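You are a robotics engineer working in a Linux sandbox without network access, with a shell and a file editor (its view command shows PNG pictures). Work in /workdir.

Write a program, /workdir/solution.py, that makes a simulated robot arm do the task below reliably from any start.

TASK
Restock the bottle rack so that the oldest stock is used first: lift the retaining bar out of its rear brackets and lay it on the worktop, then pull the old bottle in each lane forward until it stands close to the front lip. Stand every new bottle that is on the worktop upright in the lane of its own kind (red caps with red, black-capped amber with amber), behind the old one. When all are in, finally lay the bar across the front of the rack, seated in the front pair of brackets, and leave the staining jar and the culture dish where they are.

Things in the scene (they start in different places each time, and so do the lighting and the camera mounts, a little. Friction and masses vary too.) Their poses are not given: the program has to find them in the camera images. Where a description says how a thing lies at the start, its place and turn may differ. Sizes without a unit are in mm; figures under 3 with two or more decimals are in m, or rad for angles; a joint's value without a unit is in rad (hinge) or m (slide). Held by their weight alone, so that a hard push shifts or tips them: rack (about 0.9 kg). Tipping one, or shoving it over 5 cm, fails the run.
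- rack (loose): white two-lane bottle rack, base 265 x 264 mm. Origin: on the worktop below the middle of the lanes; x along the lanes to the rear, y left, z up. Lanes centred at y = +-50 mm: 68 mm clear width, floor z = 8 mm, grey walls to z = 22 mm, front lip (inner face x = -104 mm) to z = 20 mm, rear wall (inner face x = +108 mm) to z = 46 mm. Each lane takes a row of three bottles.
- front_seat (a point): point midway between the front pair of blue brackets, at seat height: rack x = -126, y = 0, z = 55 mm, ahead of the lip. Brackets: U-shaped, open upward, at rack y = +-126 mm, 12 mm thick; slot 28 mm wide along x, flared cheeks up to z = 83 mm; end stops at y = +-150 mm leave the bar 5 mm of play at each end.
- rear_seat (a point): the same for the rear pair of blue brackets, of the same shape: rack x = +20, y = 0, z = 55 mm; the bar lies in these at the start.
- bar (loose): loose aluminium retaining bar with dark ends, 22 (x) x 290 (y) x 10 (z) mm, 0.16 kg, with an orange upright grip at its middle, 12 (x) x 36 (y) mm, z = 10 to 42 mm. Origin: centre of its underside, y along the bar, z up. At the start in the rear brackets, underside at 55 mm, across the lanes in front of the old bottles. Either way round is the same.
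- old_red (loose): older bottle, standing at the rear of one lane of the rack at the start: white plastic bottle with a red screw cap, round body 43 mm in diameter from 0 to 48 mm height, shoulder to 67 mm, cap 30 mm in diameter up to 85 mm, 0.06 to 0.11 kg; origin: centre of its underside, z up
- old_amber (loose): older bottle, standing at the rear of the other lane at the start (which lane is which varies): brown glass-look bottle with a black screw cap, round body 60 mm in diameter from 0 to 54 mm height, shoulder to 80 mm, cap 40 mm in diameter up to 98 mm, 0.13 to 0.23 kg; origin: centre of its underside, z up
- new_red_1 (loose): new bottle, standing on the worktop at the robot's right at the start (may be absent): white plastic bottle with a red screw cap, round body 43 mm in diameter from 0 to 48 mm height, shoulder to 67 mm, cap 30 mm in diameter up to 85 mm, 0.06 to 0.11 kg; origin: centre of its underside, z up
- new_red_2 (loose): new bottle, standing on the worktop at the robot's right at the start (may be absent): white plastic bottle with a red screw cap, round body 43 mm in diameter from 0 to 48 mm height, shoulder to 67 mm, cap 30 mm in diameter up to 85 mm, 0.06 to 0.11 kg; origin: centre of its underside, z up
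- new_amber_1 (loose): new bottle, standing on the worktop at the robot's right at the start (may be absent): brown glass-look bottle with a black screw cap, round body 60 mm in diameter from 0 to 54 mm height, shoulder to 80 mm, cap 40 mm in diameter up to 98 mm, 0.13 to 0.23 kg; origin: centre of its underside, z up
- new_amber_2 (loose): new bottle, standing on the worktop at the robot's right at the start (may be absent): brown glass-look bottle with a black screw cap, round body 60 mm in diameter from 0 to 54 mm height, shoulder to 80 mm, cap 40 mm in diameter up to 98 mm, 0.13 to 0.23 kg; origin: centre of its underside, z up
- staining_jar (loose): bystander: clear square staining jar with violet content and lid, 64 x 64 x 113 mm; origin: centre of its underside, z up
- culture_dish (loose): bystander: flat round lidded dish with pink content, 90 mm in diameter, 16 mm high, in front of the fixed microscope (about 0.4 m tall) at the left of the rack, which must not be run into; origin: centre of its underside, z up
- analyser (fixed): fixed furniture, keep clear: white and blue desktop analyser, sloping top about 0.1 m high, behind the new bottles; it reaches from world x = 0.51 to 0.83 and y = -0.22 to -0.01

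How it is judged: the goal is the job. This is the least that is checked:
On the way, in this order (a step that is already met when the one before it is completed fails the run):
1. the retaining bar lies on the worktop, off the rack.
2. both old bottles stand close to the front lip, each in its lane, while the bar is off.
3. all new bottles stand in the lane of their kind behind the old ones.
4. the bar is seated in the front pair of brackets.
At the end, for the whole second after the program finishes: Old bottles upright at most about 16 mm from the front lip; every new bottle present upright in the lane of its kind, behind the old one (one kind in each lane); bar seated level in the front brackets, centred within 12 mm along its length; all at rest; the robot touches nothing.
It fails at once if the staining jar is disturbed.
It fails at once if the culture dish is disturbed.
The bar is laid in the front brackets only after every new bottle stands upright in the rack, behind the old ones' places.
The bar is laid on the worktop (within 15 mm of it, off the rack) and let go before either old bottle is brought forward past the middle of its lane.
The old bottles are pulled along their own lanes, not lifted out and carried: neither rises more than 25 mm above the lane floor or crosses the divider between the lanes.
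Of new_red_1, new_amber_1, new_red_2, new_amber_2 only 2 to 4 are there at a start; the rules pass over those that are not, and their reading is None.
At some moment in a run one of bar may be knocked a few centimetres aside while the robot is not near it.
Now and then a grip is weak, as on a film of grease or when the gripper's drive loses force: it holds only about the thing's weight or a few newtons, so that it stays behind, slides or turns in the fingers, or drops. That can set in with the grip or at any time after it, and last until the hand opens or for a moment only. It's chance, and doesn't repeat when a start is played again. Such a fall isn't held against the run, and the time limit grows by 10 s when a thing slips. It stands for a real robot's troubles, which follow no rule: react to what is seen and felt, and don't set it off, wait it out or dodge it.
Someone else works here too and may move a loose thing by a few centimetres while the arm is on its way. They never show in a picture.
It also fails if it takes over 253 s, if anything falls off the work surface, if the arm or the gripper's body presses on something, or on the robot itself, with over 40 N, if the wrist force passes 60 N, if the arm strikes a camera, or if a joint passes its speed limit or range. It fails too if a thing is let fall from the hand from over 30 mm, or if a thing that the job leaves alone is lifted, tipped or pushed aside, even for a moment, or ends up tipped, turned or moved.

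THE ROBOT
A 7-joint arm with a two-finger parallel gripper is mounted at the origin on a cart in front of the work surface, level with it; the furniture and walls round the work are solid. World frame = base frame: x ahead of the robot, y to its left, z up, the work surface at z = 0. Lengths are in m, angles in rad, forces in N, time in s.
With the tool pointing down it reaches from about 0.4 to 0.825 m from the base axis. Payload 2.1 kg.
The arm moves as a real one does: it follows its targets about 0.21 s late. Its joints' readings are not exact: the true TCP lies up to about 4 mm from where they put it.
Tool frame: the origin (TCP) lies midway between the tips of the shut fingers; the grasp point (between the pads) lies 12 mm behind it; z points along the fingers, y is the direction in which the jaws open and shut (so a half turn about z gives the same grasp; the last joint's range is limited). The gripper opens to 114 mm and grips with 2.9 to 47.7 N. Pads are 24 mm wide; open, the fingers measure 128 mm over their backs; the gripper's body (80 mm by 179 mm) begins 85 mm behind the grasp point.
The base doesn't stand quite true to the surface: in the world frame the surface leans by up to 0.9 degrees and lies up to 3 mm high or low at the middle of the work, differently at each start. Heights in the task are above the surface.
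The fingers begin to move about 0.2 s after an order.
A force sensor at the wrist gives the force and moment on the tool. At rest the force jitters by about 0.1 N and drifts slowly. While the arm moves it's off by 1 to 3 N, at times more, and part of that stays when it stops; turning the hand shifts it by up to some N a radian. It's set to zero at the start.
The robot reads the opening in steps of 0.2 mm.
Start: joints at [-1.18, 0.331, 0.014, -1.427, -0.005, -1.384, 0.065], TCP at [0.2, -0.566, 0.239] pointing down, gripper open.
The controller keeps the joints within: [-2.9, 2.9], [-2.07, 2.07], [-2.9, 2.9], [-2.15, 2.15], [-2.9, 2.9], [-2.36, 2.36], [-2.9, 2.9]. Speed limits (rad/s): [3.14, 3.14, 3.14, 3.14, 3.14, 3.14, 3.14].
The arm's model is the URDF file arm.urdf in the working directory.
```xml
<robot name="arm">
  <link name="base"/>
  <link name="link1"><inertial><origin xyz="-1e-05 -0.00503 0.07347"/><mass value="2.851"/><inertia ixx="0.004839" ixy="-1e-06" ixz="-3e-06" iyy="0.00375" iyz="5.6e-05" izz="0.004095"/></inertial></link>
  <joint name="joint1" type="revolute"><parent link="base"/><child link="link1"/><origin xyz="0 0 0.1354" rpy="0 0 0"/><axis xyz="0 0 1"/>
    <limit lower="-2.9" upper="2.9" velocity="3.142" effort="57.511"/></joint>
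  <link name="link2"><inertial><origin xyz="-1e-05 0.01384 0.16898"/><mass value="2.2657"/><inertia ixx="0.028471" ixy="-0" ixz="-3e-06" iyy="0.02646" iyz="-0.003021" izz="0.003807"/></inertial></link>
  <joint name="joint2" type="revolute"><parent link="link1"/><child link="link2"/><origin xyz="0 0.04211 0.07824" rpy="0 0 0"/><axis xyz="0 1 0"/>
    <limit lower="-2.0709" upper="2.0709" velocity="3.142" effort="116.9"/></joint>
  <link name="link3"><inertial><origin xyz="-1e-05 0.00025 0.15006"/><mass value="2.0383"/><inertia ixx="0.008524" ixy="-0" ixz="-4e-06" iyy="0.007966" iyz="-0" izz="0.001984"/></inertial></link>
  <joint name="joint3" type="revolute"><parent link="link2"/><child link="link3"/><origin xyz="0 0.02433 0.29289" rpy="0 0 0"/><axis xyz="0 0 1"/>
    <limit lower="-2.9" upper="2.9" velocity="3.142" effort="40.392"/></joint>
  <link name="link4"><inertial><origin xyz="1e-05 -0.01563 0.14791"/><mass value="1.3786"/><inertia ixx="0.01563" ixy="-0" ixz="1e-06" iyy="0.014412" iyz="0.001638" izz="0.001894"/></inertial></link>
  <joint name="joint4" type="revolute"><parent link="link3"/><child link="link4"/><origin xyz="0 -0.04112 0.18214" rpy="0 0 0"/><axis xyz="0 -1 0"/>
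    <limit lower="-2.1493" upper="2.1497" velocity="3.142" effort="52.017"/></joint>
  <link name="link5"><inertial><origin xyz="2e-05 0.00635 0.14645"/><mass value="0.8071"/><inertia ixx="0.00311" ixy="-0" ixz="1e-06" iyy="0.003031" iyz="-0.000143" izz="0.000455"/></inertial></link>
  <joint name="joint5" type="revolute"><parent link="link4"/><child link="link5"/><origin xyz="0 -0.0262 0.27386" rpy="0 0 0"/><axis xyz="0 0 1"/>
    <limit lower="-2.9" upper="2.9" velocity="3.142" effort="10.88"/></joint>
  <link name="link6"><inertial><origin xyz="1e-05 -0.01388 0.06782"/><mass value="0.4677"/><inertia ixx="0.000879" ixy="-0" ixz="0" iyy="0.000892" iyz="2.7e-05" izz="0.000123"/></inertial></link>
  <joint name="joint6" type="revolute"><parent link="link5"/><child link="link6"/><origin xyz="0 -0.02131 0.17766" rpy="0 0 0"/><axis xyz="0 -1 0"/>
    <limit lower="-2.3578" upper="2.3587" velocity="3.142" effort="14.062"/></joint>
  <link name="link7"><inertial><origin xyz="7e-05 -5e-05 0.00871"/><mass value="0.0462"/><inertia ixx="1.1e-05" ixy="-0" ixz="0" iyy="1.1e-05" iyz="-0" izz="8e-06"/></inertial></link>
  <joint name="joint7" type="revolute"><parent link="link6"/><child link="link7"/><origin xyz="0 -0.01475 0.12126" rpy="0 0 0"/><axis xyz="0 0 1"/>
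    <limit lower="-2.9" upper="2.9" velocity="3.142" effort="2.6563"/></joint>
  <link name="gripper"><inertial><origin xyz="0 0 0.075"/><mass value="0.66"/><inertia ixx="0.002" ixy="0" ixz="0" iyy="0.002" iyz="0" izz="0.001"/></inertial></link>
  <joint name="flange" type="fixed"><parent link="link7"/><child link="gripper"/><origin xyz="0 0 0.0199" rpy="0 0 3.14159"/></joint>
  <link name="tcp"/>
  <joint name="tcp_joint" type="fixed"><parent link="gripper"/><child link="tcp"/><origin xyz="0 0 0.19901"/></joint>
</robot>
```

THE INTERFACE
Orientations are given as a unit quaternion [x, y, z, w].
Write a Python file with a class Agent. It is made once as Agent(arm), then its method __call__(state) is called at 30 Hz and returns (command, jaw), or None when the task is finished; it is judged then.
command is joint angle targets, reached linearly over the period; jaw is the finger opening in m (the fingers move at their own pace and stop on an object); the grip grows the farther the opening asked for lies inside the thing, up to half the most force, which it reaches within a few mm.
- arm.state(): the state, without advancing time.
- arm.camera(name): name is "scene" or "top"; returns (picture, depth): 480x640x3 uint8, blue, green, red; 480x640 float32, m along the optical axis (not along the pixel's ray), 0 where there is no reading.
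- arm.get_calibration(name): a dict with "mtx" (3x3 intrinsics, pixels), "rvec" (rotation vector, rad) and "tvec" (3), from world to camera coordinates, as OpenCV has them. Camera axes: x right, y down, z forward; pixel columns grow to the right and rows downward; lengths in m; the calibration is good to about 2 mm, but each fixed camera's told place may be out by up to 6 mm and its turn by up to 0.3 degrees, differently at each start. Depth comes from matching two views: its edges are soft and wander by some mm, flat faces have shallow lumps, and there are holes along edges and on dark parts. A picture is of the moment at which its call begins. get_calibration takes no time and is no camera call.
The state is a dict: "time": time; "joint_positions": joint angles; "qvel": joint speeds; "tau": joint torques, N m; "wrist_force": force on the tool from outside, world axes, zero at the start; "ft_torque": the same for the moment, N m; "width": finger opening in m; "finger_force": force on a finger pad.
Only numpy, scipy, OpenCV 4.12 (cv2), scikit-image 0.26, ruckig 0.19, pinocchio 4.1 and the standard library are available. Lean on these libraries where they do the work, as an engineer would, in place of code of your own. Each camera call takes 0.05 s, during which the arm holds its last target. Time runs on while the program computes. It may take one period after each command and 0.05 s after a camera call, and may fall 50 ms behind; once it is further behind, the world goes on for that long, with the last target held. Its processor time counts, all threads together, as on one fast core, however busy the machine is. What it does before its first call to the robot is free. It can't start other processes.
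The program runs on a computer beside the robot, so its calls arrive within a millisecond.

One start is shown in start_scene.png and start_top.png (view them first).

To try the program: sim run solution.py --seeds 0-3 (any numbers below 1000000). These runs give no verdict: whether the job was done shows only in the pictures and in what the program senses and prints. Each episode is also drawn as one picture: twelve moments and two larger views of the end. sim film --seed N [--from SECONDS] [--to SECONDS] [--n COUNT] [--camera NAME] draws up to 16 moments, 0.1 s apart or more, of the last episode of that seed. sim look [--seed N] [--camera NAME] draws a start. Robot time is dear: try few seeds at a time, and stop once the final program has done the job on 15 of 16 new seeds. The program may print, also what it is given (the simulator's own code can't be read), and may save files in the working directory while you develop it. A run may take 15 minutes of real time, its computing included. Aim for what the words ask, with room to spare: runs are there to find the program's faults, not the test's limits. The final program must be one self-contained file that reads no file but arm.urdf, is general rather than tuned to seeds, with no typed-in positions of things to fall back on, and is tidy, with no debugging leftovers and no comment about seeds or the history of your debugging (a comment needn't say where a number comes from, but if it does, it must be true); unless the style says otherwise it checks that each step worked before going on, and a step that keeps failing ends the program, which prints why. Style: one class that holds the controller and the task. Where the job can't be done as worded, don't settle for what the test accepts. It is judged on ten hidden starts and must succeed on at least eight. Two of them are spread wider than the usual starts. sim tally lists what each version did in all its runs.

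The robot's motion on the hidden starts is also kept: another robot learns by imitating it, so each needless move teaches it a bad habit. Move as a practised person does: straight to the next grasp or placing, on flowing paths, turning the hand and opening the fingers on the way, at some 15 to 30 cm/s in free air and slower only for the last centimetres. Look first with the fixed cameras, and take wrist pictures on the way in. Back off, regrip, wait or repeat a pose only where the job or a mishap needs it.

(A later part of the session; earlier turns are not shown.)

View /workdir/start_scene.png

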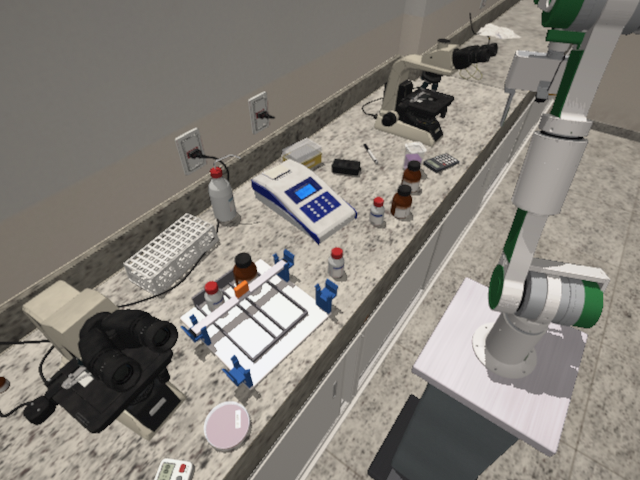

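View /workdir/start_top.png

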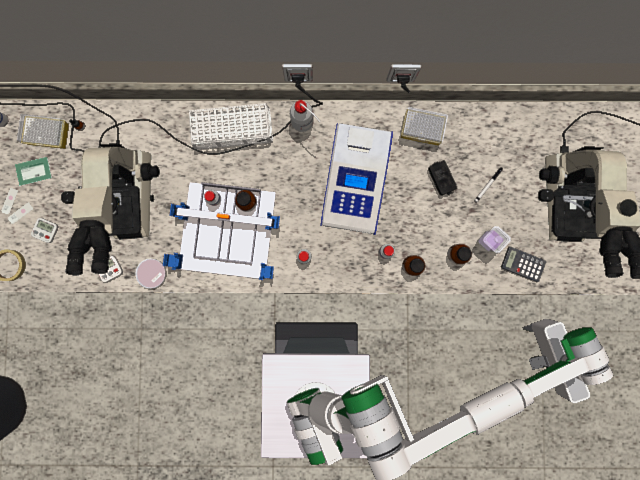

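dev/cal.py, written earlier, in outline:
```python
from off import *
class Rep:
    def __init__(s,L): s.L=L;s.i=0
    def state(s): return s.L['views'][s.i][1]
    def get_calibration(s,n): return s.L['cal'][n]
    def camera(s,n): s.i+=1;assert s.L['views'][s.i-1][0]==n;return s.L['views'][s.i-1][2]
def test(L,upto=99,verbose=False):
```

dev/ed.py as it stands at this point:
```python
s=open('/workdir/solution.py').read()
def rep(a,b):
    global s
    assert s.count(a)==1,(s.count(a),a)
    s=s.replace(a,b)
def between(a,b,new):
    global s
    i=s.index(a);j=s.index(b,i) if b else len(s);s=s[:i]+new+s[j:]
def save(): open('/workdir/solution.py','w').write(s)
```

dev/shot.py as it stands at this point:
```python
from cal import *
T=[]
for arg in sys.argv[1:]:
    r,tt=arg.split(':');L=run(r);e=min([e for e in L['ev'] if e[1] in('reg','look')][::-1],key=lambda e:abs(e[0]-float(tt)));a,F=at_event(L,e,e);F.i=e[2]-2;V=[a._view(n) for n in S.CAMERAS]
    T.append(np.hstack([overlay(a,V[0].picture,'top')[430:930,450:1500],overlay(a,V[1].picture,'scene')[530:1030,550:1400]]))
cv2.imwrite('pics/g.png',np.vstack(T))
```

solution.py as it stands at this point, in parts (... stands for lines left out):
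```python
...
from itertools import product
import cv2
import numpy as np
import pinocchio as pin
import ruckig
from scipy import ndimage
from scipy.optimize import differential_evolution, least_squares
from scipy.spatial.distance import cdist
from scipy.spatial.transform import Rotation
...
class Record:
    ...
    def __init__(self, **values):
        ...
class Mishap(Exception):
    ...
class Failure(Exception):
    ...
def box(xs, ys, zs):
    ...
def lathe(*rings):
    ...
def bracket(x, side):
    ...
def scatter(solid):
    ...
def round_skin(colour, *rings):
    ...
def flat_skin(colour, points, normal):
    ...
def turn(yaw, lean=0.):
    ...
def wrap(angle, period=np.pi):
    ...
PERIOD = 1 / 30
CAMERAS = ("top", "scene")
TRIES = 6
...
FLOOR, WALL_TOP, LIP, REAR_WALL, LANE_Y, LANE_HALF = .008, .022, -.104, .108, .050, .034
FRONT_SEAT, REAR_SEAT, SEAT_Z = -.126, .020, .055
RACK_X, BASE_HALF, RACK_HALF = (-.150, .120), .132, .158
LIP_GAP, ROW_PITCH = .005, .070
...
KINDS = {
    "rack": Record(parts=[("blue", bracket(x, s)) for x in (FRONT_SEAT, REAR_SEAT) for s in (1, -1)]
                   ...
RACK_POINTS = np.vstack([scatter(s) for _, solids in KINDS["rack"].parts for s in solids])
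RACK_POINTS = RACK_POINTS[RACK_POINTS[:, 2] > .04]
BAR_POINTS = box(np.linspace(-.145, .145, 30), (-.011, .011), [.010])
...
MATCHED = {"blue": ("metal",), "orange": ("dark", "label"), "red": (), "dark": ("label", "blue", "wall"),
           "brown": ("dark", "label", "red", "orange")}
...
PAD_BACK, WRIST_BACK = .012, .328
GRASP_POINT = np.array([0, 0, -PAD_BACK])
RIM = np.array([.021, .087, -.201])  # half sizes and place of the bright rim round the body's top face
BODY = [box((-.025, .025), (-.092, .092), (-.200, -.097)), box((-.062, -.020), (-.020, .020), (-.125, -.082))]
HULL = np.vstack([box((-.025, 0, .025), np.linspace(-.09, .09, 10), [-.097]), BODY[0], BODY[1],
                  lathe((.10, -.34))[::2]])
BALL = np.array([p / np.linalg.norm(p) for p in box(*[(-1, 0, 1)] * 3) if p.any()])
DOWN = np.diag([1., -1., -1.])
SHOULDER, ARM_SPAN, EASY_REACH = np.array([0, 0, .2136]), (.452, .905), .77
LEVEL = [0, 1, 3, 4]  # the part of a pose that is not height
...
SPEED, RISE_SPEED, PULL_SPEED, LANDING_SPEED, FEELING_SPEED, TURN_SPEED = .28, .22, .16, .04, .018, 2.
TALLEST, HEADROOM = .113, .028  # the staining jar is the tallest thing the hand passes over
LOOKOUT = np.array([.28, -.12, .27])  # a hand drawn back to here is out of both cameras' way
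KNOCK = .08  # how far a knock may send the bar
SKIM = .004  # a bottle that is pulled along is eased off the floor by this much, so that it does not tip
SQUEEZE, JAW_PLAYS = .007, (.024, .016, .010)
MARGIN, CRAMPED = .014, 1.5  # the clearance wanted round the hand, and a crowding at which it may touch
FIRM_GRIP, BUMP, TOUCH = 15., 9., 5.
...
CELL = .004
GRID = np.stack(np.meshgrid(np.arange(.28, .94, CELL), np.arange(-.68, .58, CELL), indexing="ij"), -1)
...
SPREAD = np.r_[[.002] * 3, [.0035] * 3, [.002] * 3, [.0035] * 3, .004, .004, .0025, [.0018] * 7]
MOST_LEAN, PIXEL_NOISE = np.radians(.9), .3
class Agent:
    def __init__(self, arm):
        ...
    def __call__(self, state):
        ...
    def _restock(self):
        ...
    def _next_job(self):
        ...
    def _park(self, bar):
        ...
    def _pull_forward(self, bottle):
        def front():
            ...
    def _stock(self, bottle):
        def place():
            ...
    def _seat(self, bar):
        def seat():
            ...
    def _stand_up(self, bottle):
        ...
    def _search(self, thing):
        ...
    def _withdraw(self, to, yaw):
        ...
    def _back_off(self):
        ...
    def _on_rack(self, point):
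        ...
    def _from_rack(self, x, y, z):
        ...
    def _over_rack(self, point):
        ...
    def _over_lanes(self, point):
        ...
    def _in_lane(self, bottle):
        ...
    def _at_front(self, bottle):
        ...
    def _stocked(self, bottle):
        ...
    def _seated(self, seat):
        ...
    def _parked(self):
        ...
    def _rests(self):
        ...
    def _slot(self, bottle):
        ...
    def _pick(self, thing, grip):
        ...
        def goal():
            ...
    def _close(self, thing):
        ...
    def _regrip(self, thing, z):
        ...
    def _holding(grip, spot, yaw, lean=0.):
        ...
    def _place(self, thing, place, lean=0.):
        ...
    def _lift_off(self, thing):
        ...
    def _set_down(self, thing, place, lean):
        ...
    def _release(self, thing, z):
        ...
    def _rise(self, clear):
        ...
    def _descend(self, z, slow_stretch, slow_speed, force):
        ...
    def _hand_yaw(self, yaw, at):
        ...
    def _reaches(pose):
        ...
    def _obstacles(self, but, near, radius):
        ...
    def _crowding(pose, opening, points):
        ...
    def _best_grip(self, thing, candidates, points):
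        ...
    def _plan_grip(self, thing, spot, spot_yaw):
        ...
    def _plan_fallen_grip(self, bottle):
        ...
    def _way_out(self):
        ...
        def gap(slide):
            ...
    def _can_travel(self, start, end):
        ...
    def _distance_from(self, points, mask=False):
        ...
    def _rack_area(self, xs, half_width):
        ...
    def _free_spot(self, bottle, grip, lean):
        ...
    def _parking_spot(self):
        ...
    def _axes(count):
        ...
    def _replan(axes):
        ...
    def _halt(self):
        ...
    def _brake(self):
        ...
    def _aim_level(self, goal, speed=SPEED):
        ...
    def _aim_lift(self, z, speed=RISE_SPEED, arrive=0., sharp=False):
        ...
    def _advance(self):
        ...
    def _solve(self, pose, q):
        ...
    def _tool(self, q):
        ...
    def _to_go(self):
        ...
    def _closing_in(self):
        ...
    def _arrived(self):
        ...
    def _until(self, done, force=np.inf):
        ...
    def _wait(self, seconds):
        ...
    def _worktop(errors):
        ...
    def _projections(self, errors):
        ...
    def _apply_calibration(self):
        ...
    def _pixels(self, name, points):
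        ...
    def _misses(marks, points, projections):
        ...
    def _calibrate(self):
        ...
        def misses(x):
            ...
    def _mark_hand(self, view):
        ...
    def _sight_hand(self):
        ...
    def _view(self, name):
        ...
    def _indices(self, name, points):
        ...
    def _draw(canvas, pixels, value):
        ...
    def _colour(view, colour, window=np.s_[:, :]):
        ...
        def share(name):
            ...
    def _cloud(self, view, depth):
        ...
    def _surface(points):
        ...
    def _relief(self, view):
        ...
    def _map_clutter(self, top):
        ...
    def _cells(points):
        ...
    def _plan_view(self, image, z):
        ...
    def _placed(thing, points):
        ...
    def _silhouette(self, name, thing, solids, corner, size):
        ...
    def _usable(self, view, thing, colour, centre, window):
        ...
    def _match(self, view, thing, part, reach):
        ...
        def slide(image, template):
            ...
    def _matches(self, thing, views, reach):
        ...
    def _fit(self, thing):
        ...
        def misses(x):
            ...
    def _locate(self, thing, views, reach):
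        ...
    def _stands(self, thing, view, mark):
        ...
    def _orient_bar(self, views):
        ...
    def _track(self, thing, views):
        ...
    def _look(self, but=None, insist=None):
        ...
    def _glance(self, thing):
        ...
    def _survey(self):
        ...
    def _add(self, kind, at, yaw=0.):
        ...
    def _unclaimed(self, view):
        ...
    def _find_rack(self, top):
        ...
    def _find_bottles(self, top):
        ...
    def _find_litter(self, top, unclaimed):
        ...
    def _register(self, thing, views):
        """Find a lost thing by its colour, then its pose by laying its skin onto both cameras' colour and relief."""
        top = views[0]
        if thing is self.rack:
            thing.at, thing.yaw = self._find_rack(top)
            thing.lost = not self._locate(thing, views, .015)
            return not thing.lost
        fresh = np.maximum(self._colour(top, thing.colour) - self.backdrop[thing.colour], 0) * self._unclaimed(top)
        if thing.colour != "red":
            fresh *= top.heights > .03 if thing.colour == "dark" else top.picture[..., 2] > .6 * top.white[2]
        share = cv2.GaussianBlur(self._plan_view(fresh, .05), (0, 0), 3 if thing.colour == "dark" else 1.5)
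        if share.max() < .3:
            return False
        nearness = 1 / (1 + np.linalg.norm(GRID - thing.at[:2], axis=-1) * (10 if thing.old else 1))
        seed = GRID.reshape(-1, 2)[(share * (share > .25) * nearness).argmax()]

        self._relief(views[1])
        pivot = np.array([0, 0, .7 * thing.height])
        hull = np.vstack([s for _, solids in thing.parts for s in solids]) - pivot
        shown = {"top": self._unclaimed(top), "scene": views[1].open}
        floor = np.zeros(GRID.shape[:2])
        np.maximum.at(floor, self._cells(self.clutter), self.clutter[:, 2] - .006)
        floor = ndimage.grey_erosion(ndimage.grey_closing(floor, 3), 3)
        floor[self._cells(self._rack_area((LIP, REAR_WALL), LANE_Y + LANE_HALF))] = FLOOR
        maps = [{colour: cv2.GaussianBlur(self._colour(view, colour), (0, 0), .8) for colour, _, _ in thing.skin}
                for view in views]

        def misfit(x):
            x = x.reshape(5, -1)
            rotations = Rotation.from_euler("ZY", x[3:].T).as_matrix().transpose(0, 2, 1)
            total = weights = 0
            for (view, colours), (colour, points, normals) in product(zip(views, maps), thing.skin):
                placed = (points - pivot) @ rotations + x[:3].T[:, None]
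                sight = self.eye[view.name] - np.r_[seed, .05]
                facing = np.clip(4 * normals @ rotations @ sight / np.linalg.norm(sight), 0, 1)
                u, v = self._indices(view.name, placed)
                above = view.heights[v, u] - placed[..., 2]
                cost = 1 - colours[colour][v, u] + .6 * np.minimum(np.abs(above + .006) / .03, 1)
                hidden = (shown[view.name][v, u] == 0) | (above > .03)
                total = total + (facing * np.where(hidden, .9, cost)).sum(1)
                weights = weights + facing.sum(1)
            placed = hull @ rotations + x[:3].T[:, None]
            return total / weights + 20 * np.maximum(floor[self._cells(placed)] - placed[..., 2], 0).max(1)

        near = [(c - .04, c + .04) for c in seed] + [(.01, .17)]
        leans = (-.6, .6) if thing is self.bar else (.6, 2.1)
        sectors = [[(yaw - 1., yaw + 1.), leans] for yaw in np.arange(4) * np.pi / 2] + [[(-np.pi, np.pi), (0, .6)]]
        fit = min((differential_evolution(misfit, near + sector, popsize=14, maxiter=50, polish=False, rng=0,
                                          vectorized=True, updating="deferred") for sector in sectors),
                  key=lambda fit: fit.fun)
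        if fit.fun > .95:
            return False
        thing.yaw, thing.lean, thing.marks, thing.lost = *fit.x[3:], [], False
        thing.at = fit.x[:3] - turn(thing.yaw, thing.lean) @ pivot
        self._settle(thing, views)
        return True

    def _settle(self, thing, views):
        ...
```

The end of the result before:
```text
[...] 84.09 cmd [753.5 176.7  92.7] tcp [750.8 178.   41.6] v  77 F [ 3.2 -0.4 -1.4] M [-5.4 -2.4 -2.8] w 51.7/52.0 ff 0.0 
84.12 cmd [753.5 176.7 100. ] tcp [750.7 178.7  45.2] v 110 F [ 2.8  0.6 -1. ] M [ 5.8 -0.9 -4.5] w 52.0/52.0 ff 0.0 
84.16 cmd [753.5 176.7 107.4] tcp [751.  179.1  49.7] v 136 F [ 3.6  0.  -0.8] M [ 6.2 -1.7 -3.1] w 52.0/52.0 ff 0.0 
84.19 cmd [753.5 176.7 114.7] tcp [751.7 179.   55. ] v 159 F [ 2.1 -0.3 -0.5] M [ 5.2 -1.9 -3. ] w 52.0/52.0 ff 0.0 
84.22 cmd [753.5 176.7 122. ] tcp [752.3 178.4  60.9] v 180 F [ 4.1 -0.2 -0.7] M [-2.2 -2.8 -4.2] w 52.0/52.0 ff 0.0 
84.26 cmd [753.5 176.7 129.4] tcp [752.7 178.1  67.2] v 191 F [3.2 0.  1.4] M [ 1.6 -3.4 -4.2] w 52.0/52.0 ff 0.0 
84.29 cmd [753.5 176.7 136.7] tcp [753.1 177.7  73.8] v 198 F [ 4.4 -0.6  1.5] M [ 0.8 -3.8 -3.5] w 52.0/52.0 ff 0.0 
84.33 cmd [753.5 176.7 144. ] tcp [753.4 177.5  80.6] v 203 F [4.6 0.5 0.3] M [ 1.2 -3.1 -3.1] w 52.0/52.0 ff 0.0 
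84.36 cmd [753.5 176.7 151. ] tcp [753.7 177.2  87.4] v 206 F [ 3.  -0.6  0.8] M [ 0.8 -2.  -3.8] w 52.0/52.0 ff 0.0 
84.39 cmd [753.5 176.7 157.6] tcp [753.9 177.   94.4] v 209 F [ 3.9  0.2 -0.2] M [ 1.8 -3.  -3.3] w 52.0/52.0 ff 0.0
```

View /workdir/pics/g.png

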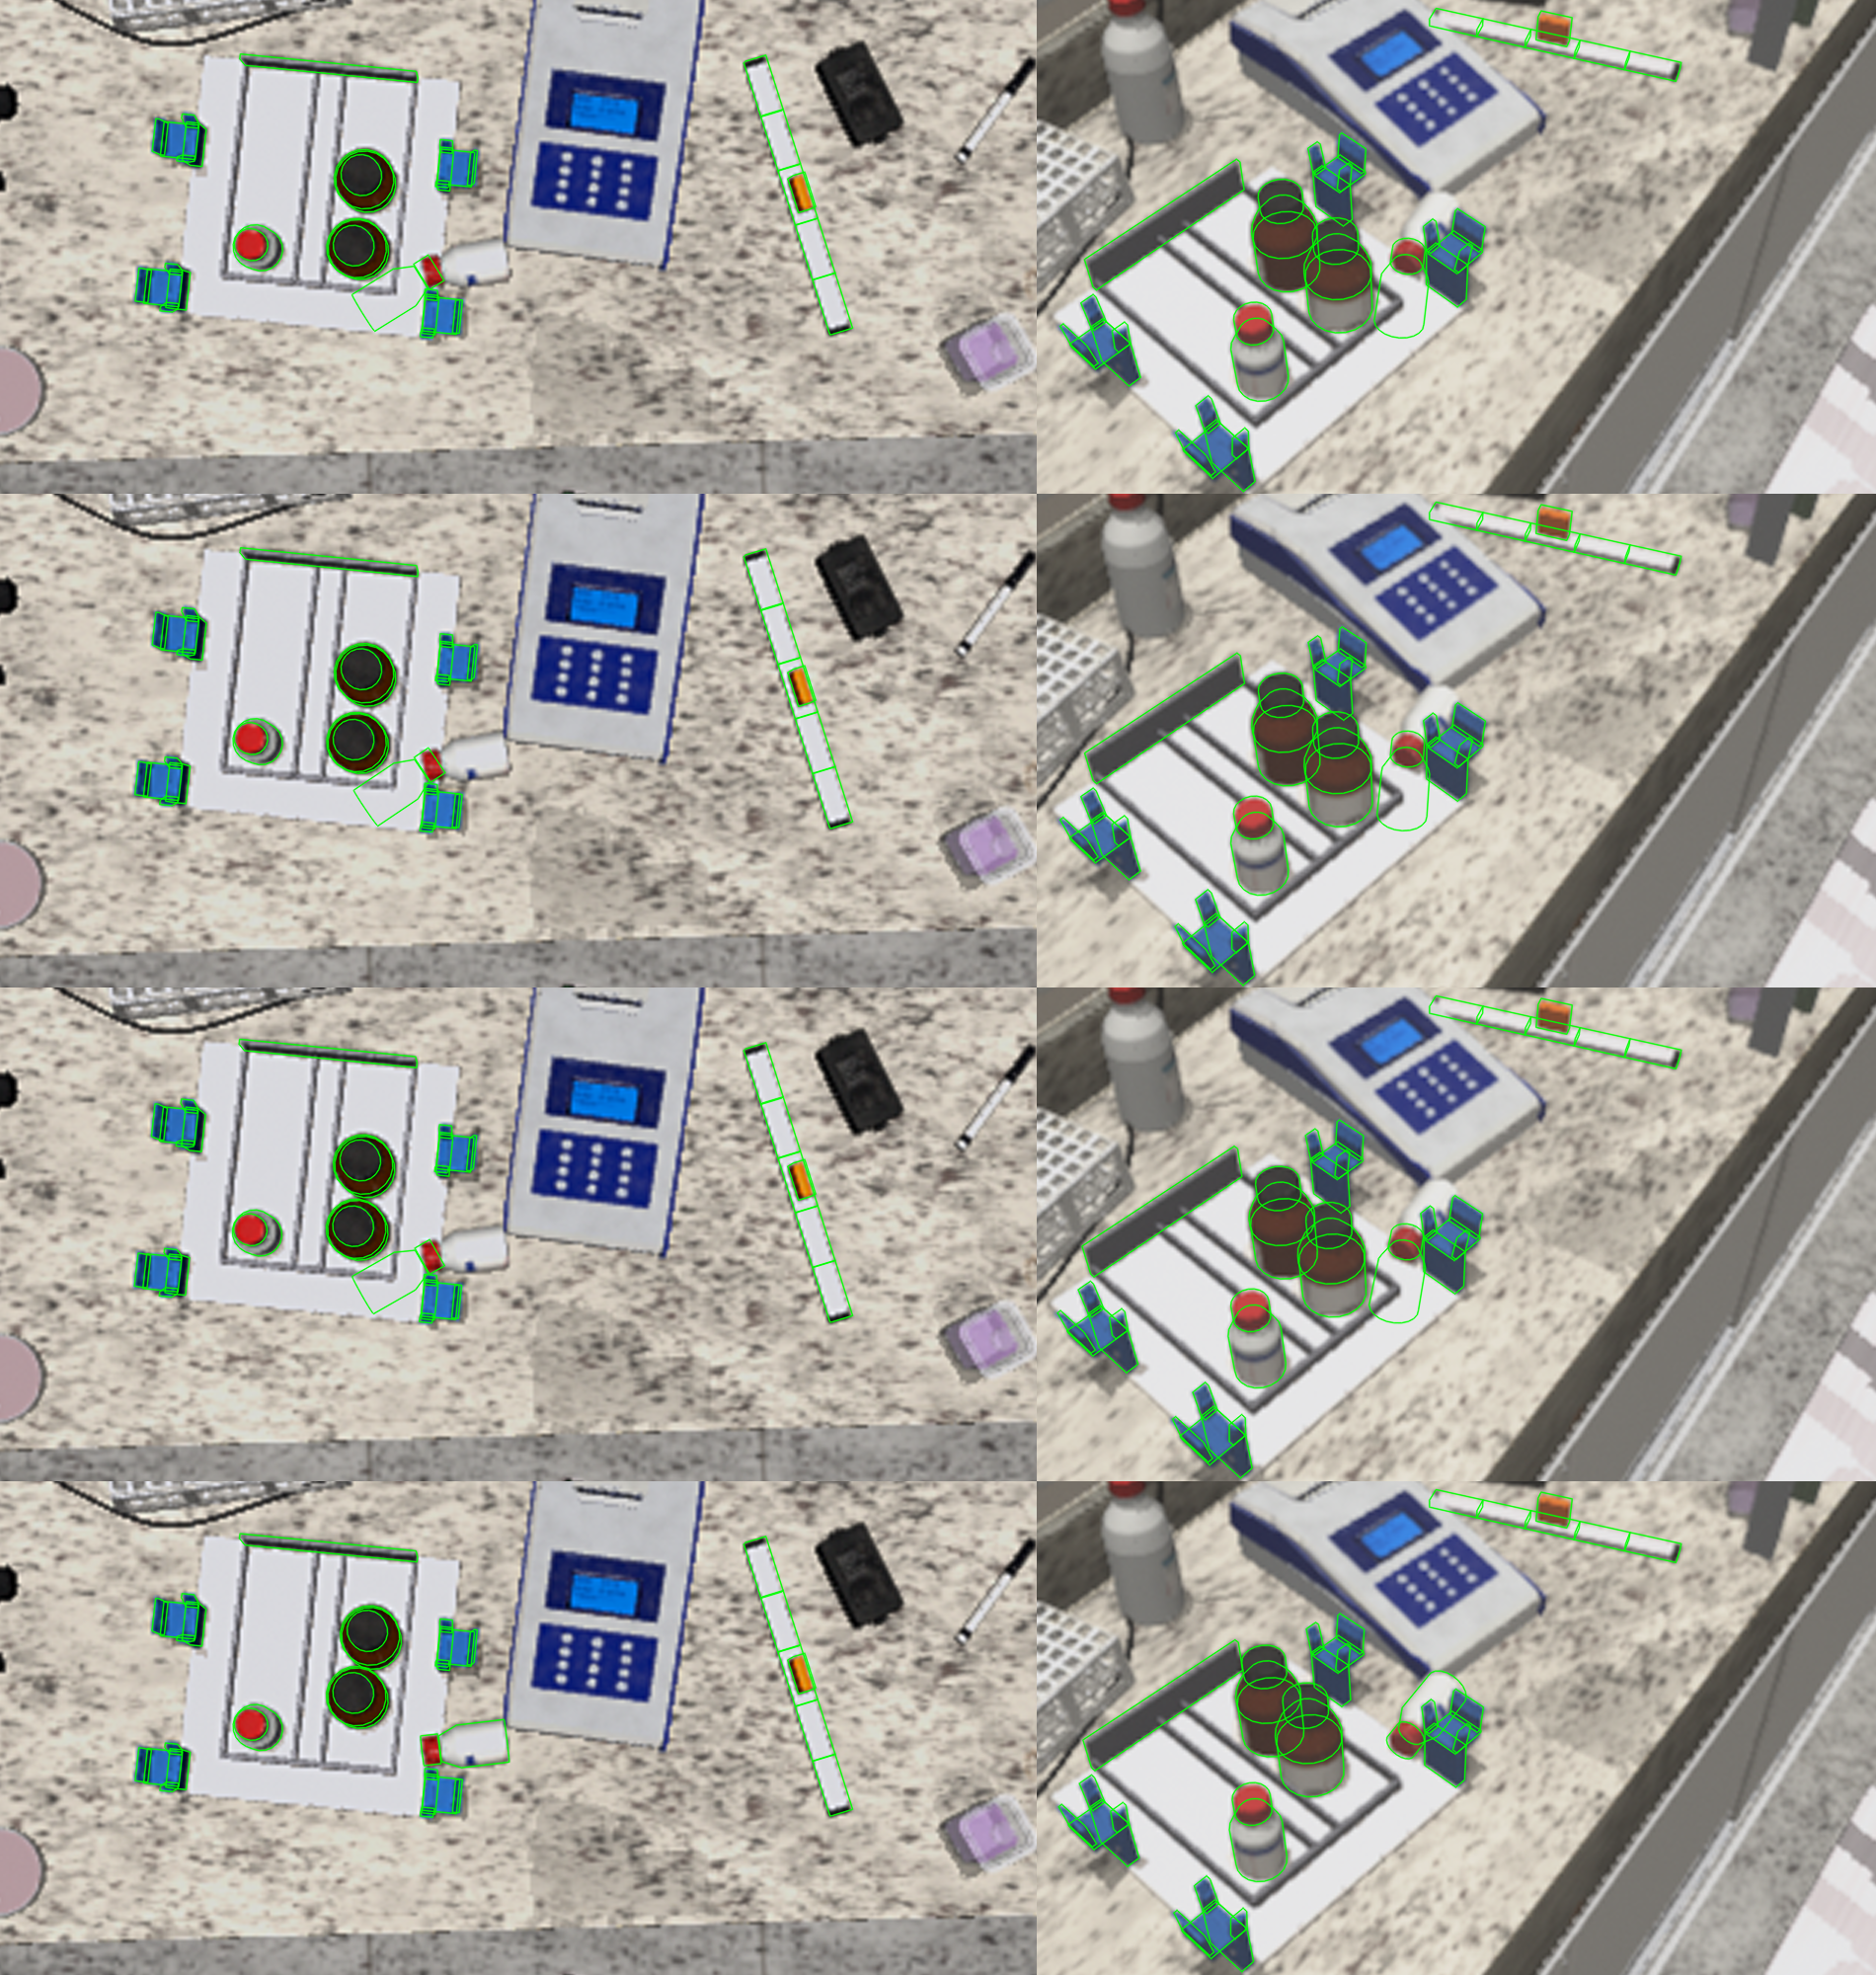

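```bash
cd /workdir; cat dev/replay.py; cat > dev/rg.py <<'E'
from cal import *
import time
# re-run every registration of the given runs
T=[]
for r in sys.argv[1:]:
    L=run(r);ev=L['ev']
    for k,e in enumerate(ev):
        if e[1]!='reg': continue
        prev=[x for x in ev[:k] if x[1]=='look'][-1];a,F=at_event(L,e,prev);F.i=e[2]-2;V=[a._view(n) for n in S.CAMERAS];a._relief(V[0])
        t=[t for t in a.things if t.lost][0];t0=time.process_time();ok=a._register(t,V);print(r,'%.0f'%e[0],t.name,ok,t.at*1e3,np.degrees([t.yaw,t.lean]),t.rough,'%.1fs'%(time.process_time()-t0))
        c=a._placed(t,np.array([0,0,.04]));row=[]
        for v in V:
            u,w=a._indices(v.name,c);o=cv2.copyMakeBorder(overlay(a,v.picture,v.name),120,120,120,120,0);row.append(o[w*3:w*3+240,u*3:u*3+240])
        T.append(np.hstack(row))
T+=[0*T[0]]*(-len(T)%4);cv2.imwrite('pics/g.png',np.vstack([np.hstack(T[i:i+4]) for i in range(0,len(T),4)]))
E
cp solution.py /tmp/before.py; cd dev; python3 - <<'E'
from ed import *
rep('''        np.maximum.at(floor, self._cells(self.clutter), self.clutter[:, 2] - .006)
        floor = ndimage.grey_erosion(ndimage.grey_closing(floor, 3), 3)
        floor[self._cells(self._rack_area((LIP, REAR_WALL), LANE_Y + LANE_HALF))] = FLOOR
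''','''        floor[self._cells(self._rack_area(RACK_X, BASE_HALF))] = FLOOR
        standing = self._obstacles(thing, seed, .25)
        np.maximum.at(floor, self._cells(standing), standing[:, 2] - .006)
        floor = ndimage.grey_erosion(ndimage.grey_closing(floor, 3), 3)
''')
rep('''cost = 1 - colours[colour][v, u] + .6 * np.minimum(np.abs(above + .006) / .03, 1)''','''cost = 1 - colours[colour][v, u] + np.minimum(np.abs(above + .006) / .03, 1.3)''')
save()
E
cd ..; python3 dev/rg.py 48499 11894 9548 73445
```

View /workdir/pics/g.png

```text
from cal import *
for r in sys.argv[1:]:
    L=run(r);print('==',r);prev=None
    E=[e for e in L['ev'] if e[1] in('look','check') and 'lean' in e[4][0]]
    a,F=at_event(L,E[0],E[0])
    for e in E:
        a.errors=e[3];a._apply_calibration()
        for t,x in zip(a.things,e[4]): vars(t).update(x);t.marks=[]
        names=['scene'] if e[1]=='check' else S.CAMERAS
        F.i=e[2]-len(names);V=[a._view(n) for n in names]
        if len(V)>1:a._relief(V[0])
        o=[];held=[k[4] for k in L['ticks'] if k[0]['time']<=e[0]][-1]
        for t in a.things:
            if t.lost or (t.name==held) : continue
            b=t.at,t.yaw;s=a._track(t,V);d=np.linalg.norm(t.at-b[0])*1e3;dy=np.degrees(t.yaw-b[1]) if t.kind in('bar','rack') else 0
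            if s is False or d>2.5 or abs(dy)>1.5: o.append('%s %s %.1fmm %.1fdeg'%(t.name,s,d,dy))
            t.at,t.yaw=b
        if o:print('%.1f'%e[0],e[1],o)
48499 34 new red bottle True [517.8 -15.8  21.5] [97.6 90. ] True 1.0s
48499 42 new red bottle True [521.5 -17.2  21.5] [99.4 90. ] True 0.9s
48499 52 new red bottle True [516.4 -15.5  21.5] [94. 90.] True 0.9s
48499 62 new red bottle True [519.7 -15.4  21.5] [96.6 90. ] True 1.3s
48499 70 new red bottle True [521.5 -14.9  21.5] [100.5  90. ] True 1.2s
48499 81 new red bottle True [516.9 -15.2  21.5] [97. 90.] True 1.1s
11894 15 bar True [671.7 299.4   0. ] [272.4   0. ] False 0.9s
11894 30 new amber bottle True [471.7  12.1  38. ] [108.1  90. ] True 1.3s
11894 42 new amber bottle True [ 435.7 -115.9   30. ] [79. 90.] True 1.1s
11894 59 new amber bottle True [442.5 -79.4   0. ] [107.7   0. ] False 1.2s
9548 27 new red bottle True [437.7 -35.5  21.5] [213.4  90. ] True 1.0s
9548 40 new red bottle True [457.9  36.5  21.5] [271.2  90. ] True 0.8s
9548 57 new red bottle True [461.3   4.2   0. ] [167.5   0. ] False 1.2s
73445 32 new amber bottle True [434.6 -84.   30. ] [179.6  90. ] True 1.2s
73445 45 new amber bottle True [439.5  21.5  30. ] [269.8  90. ] True 1.1s
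73445 62 new amber bottle True [462.3 -17.5   0. ] [169.9   0. ] False 1.2s
```

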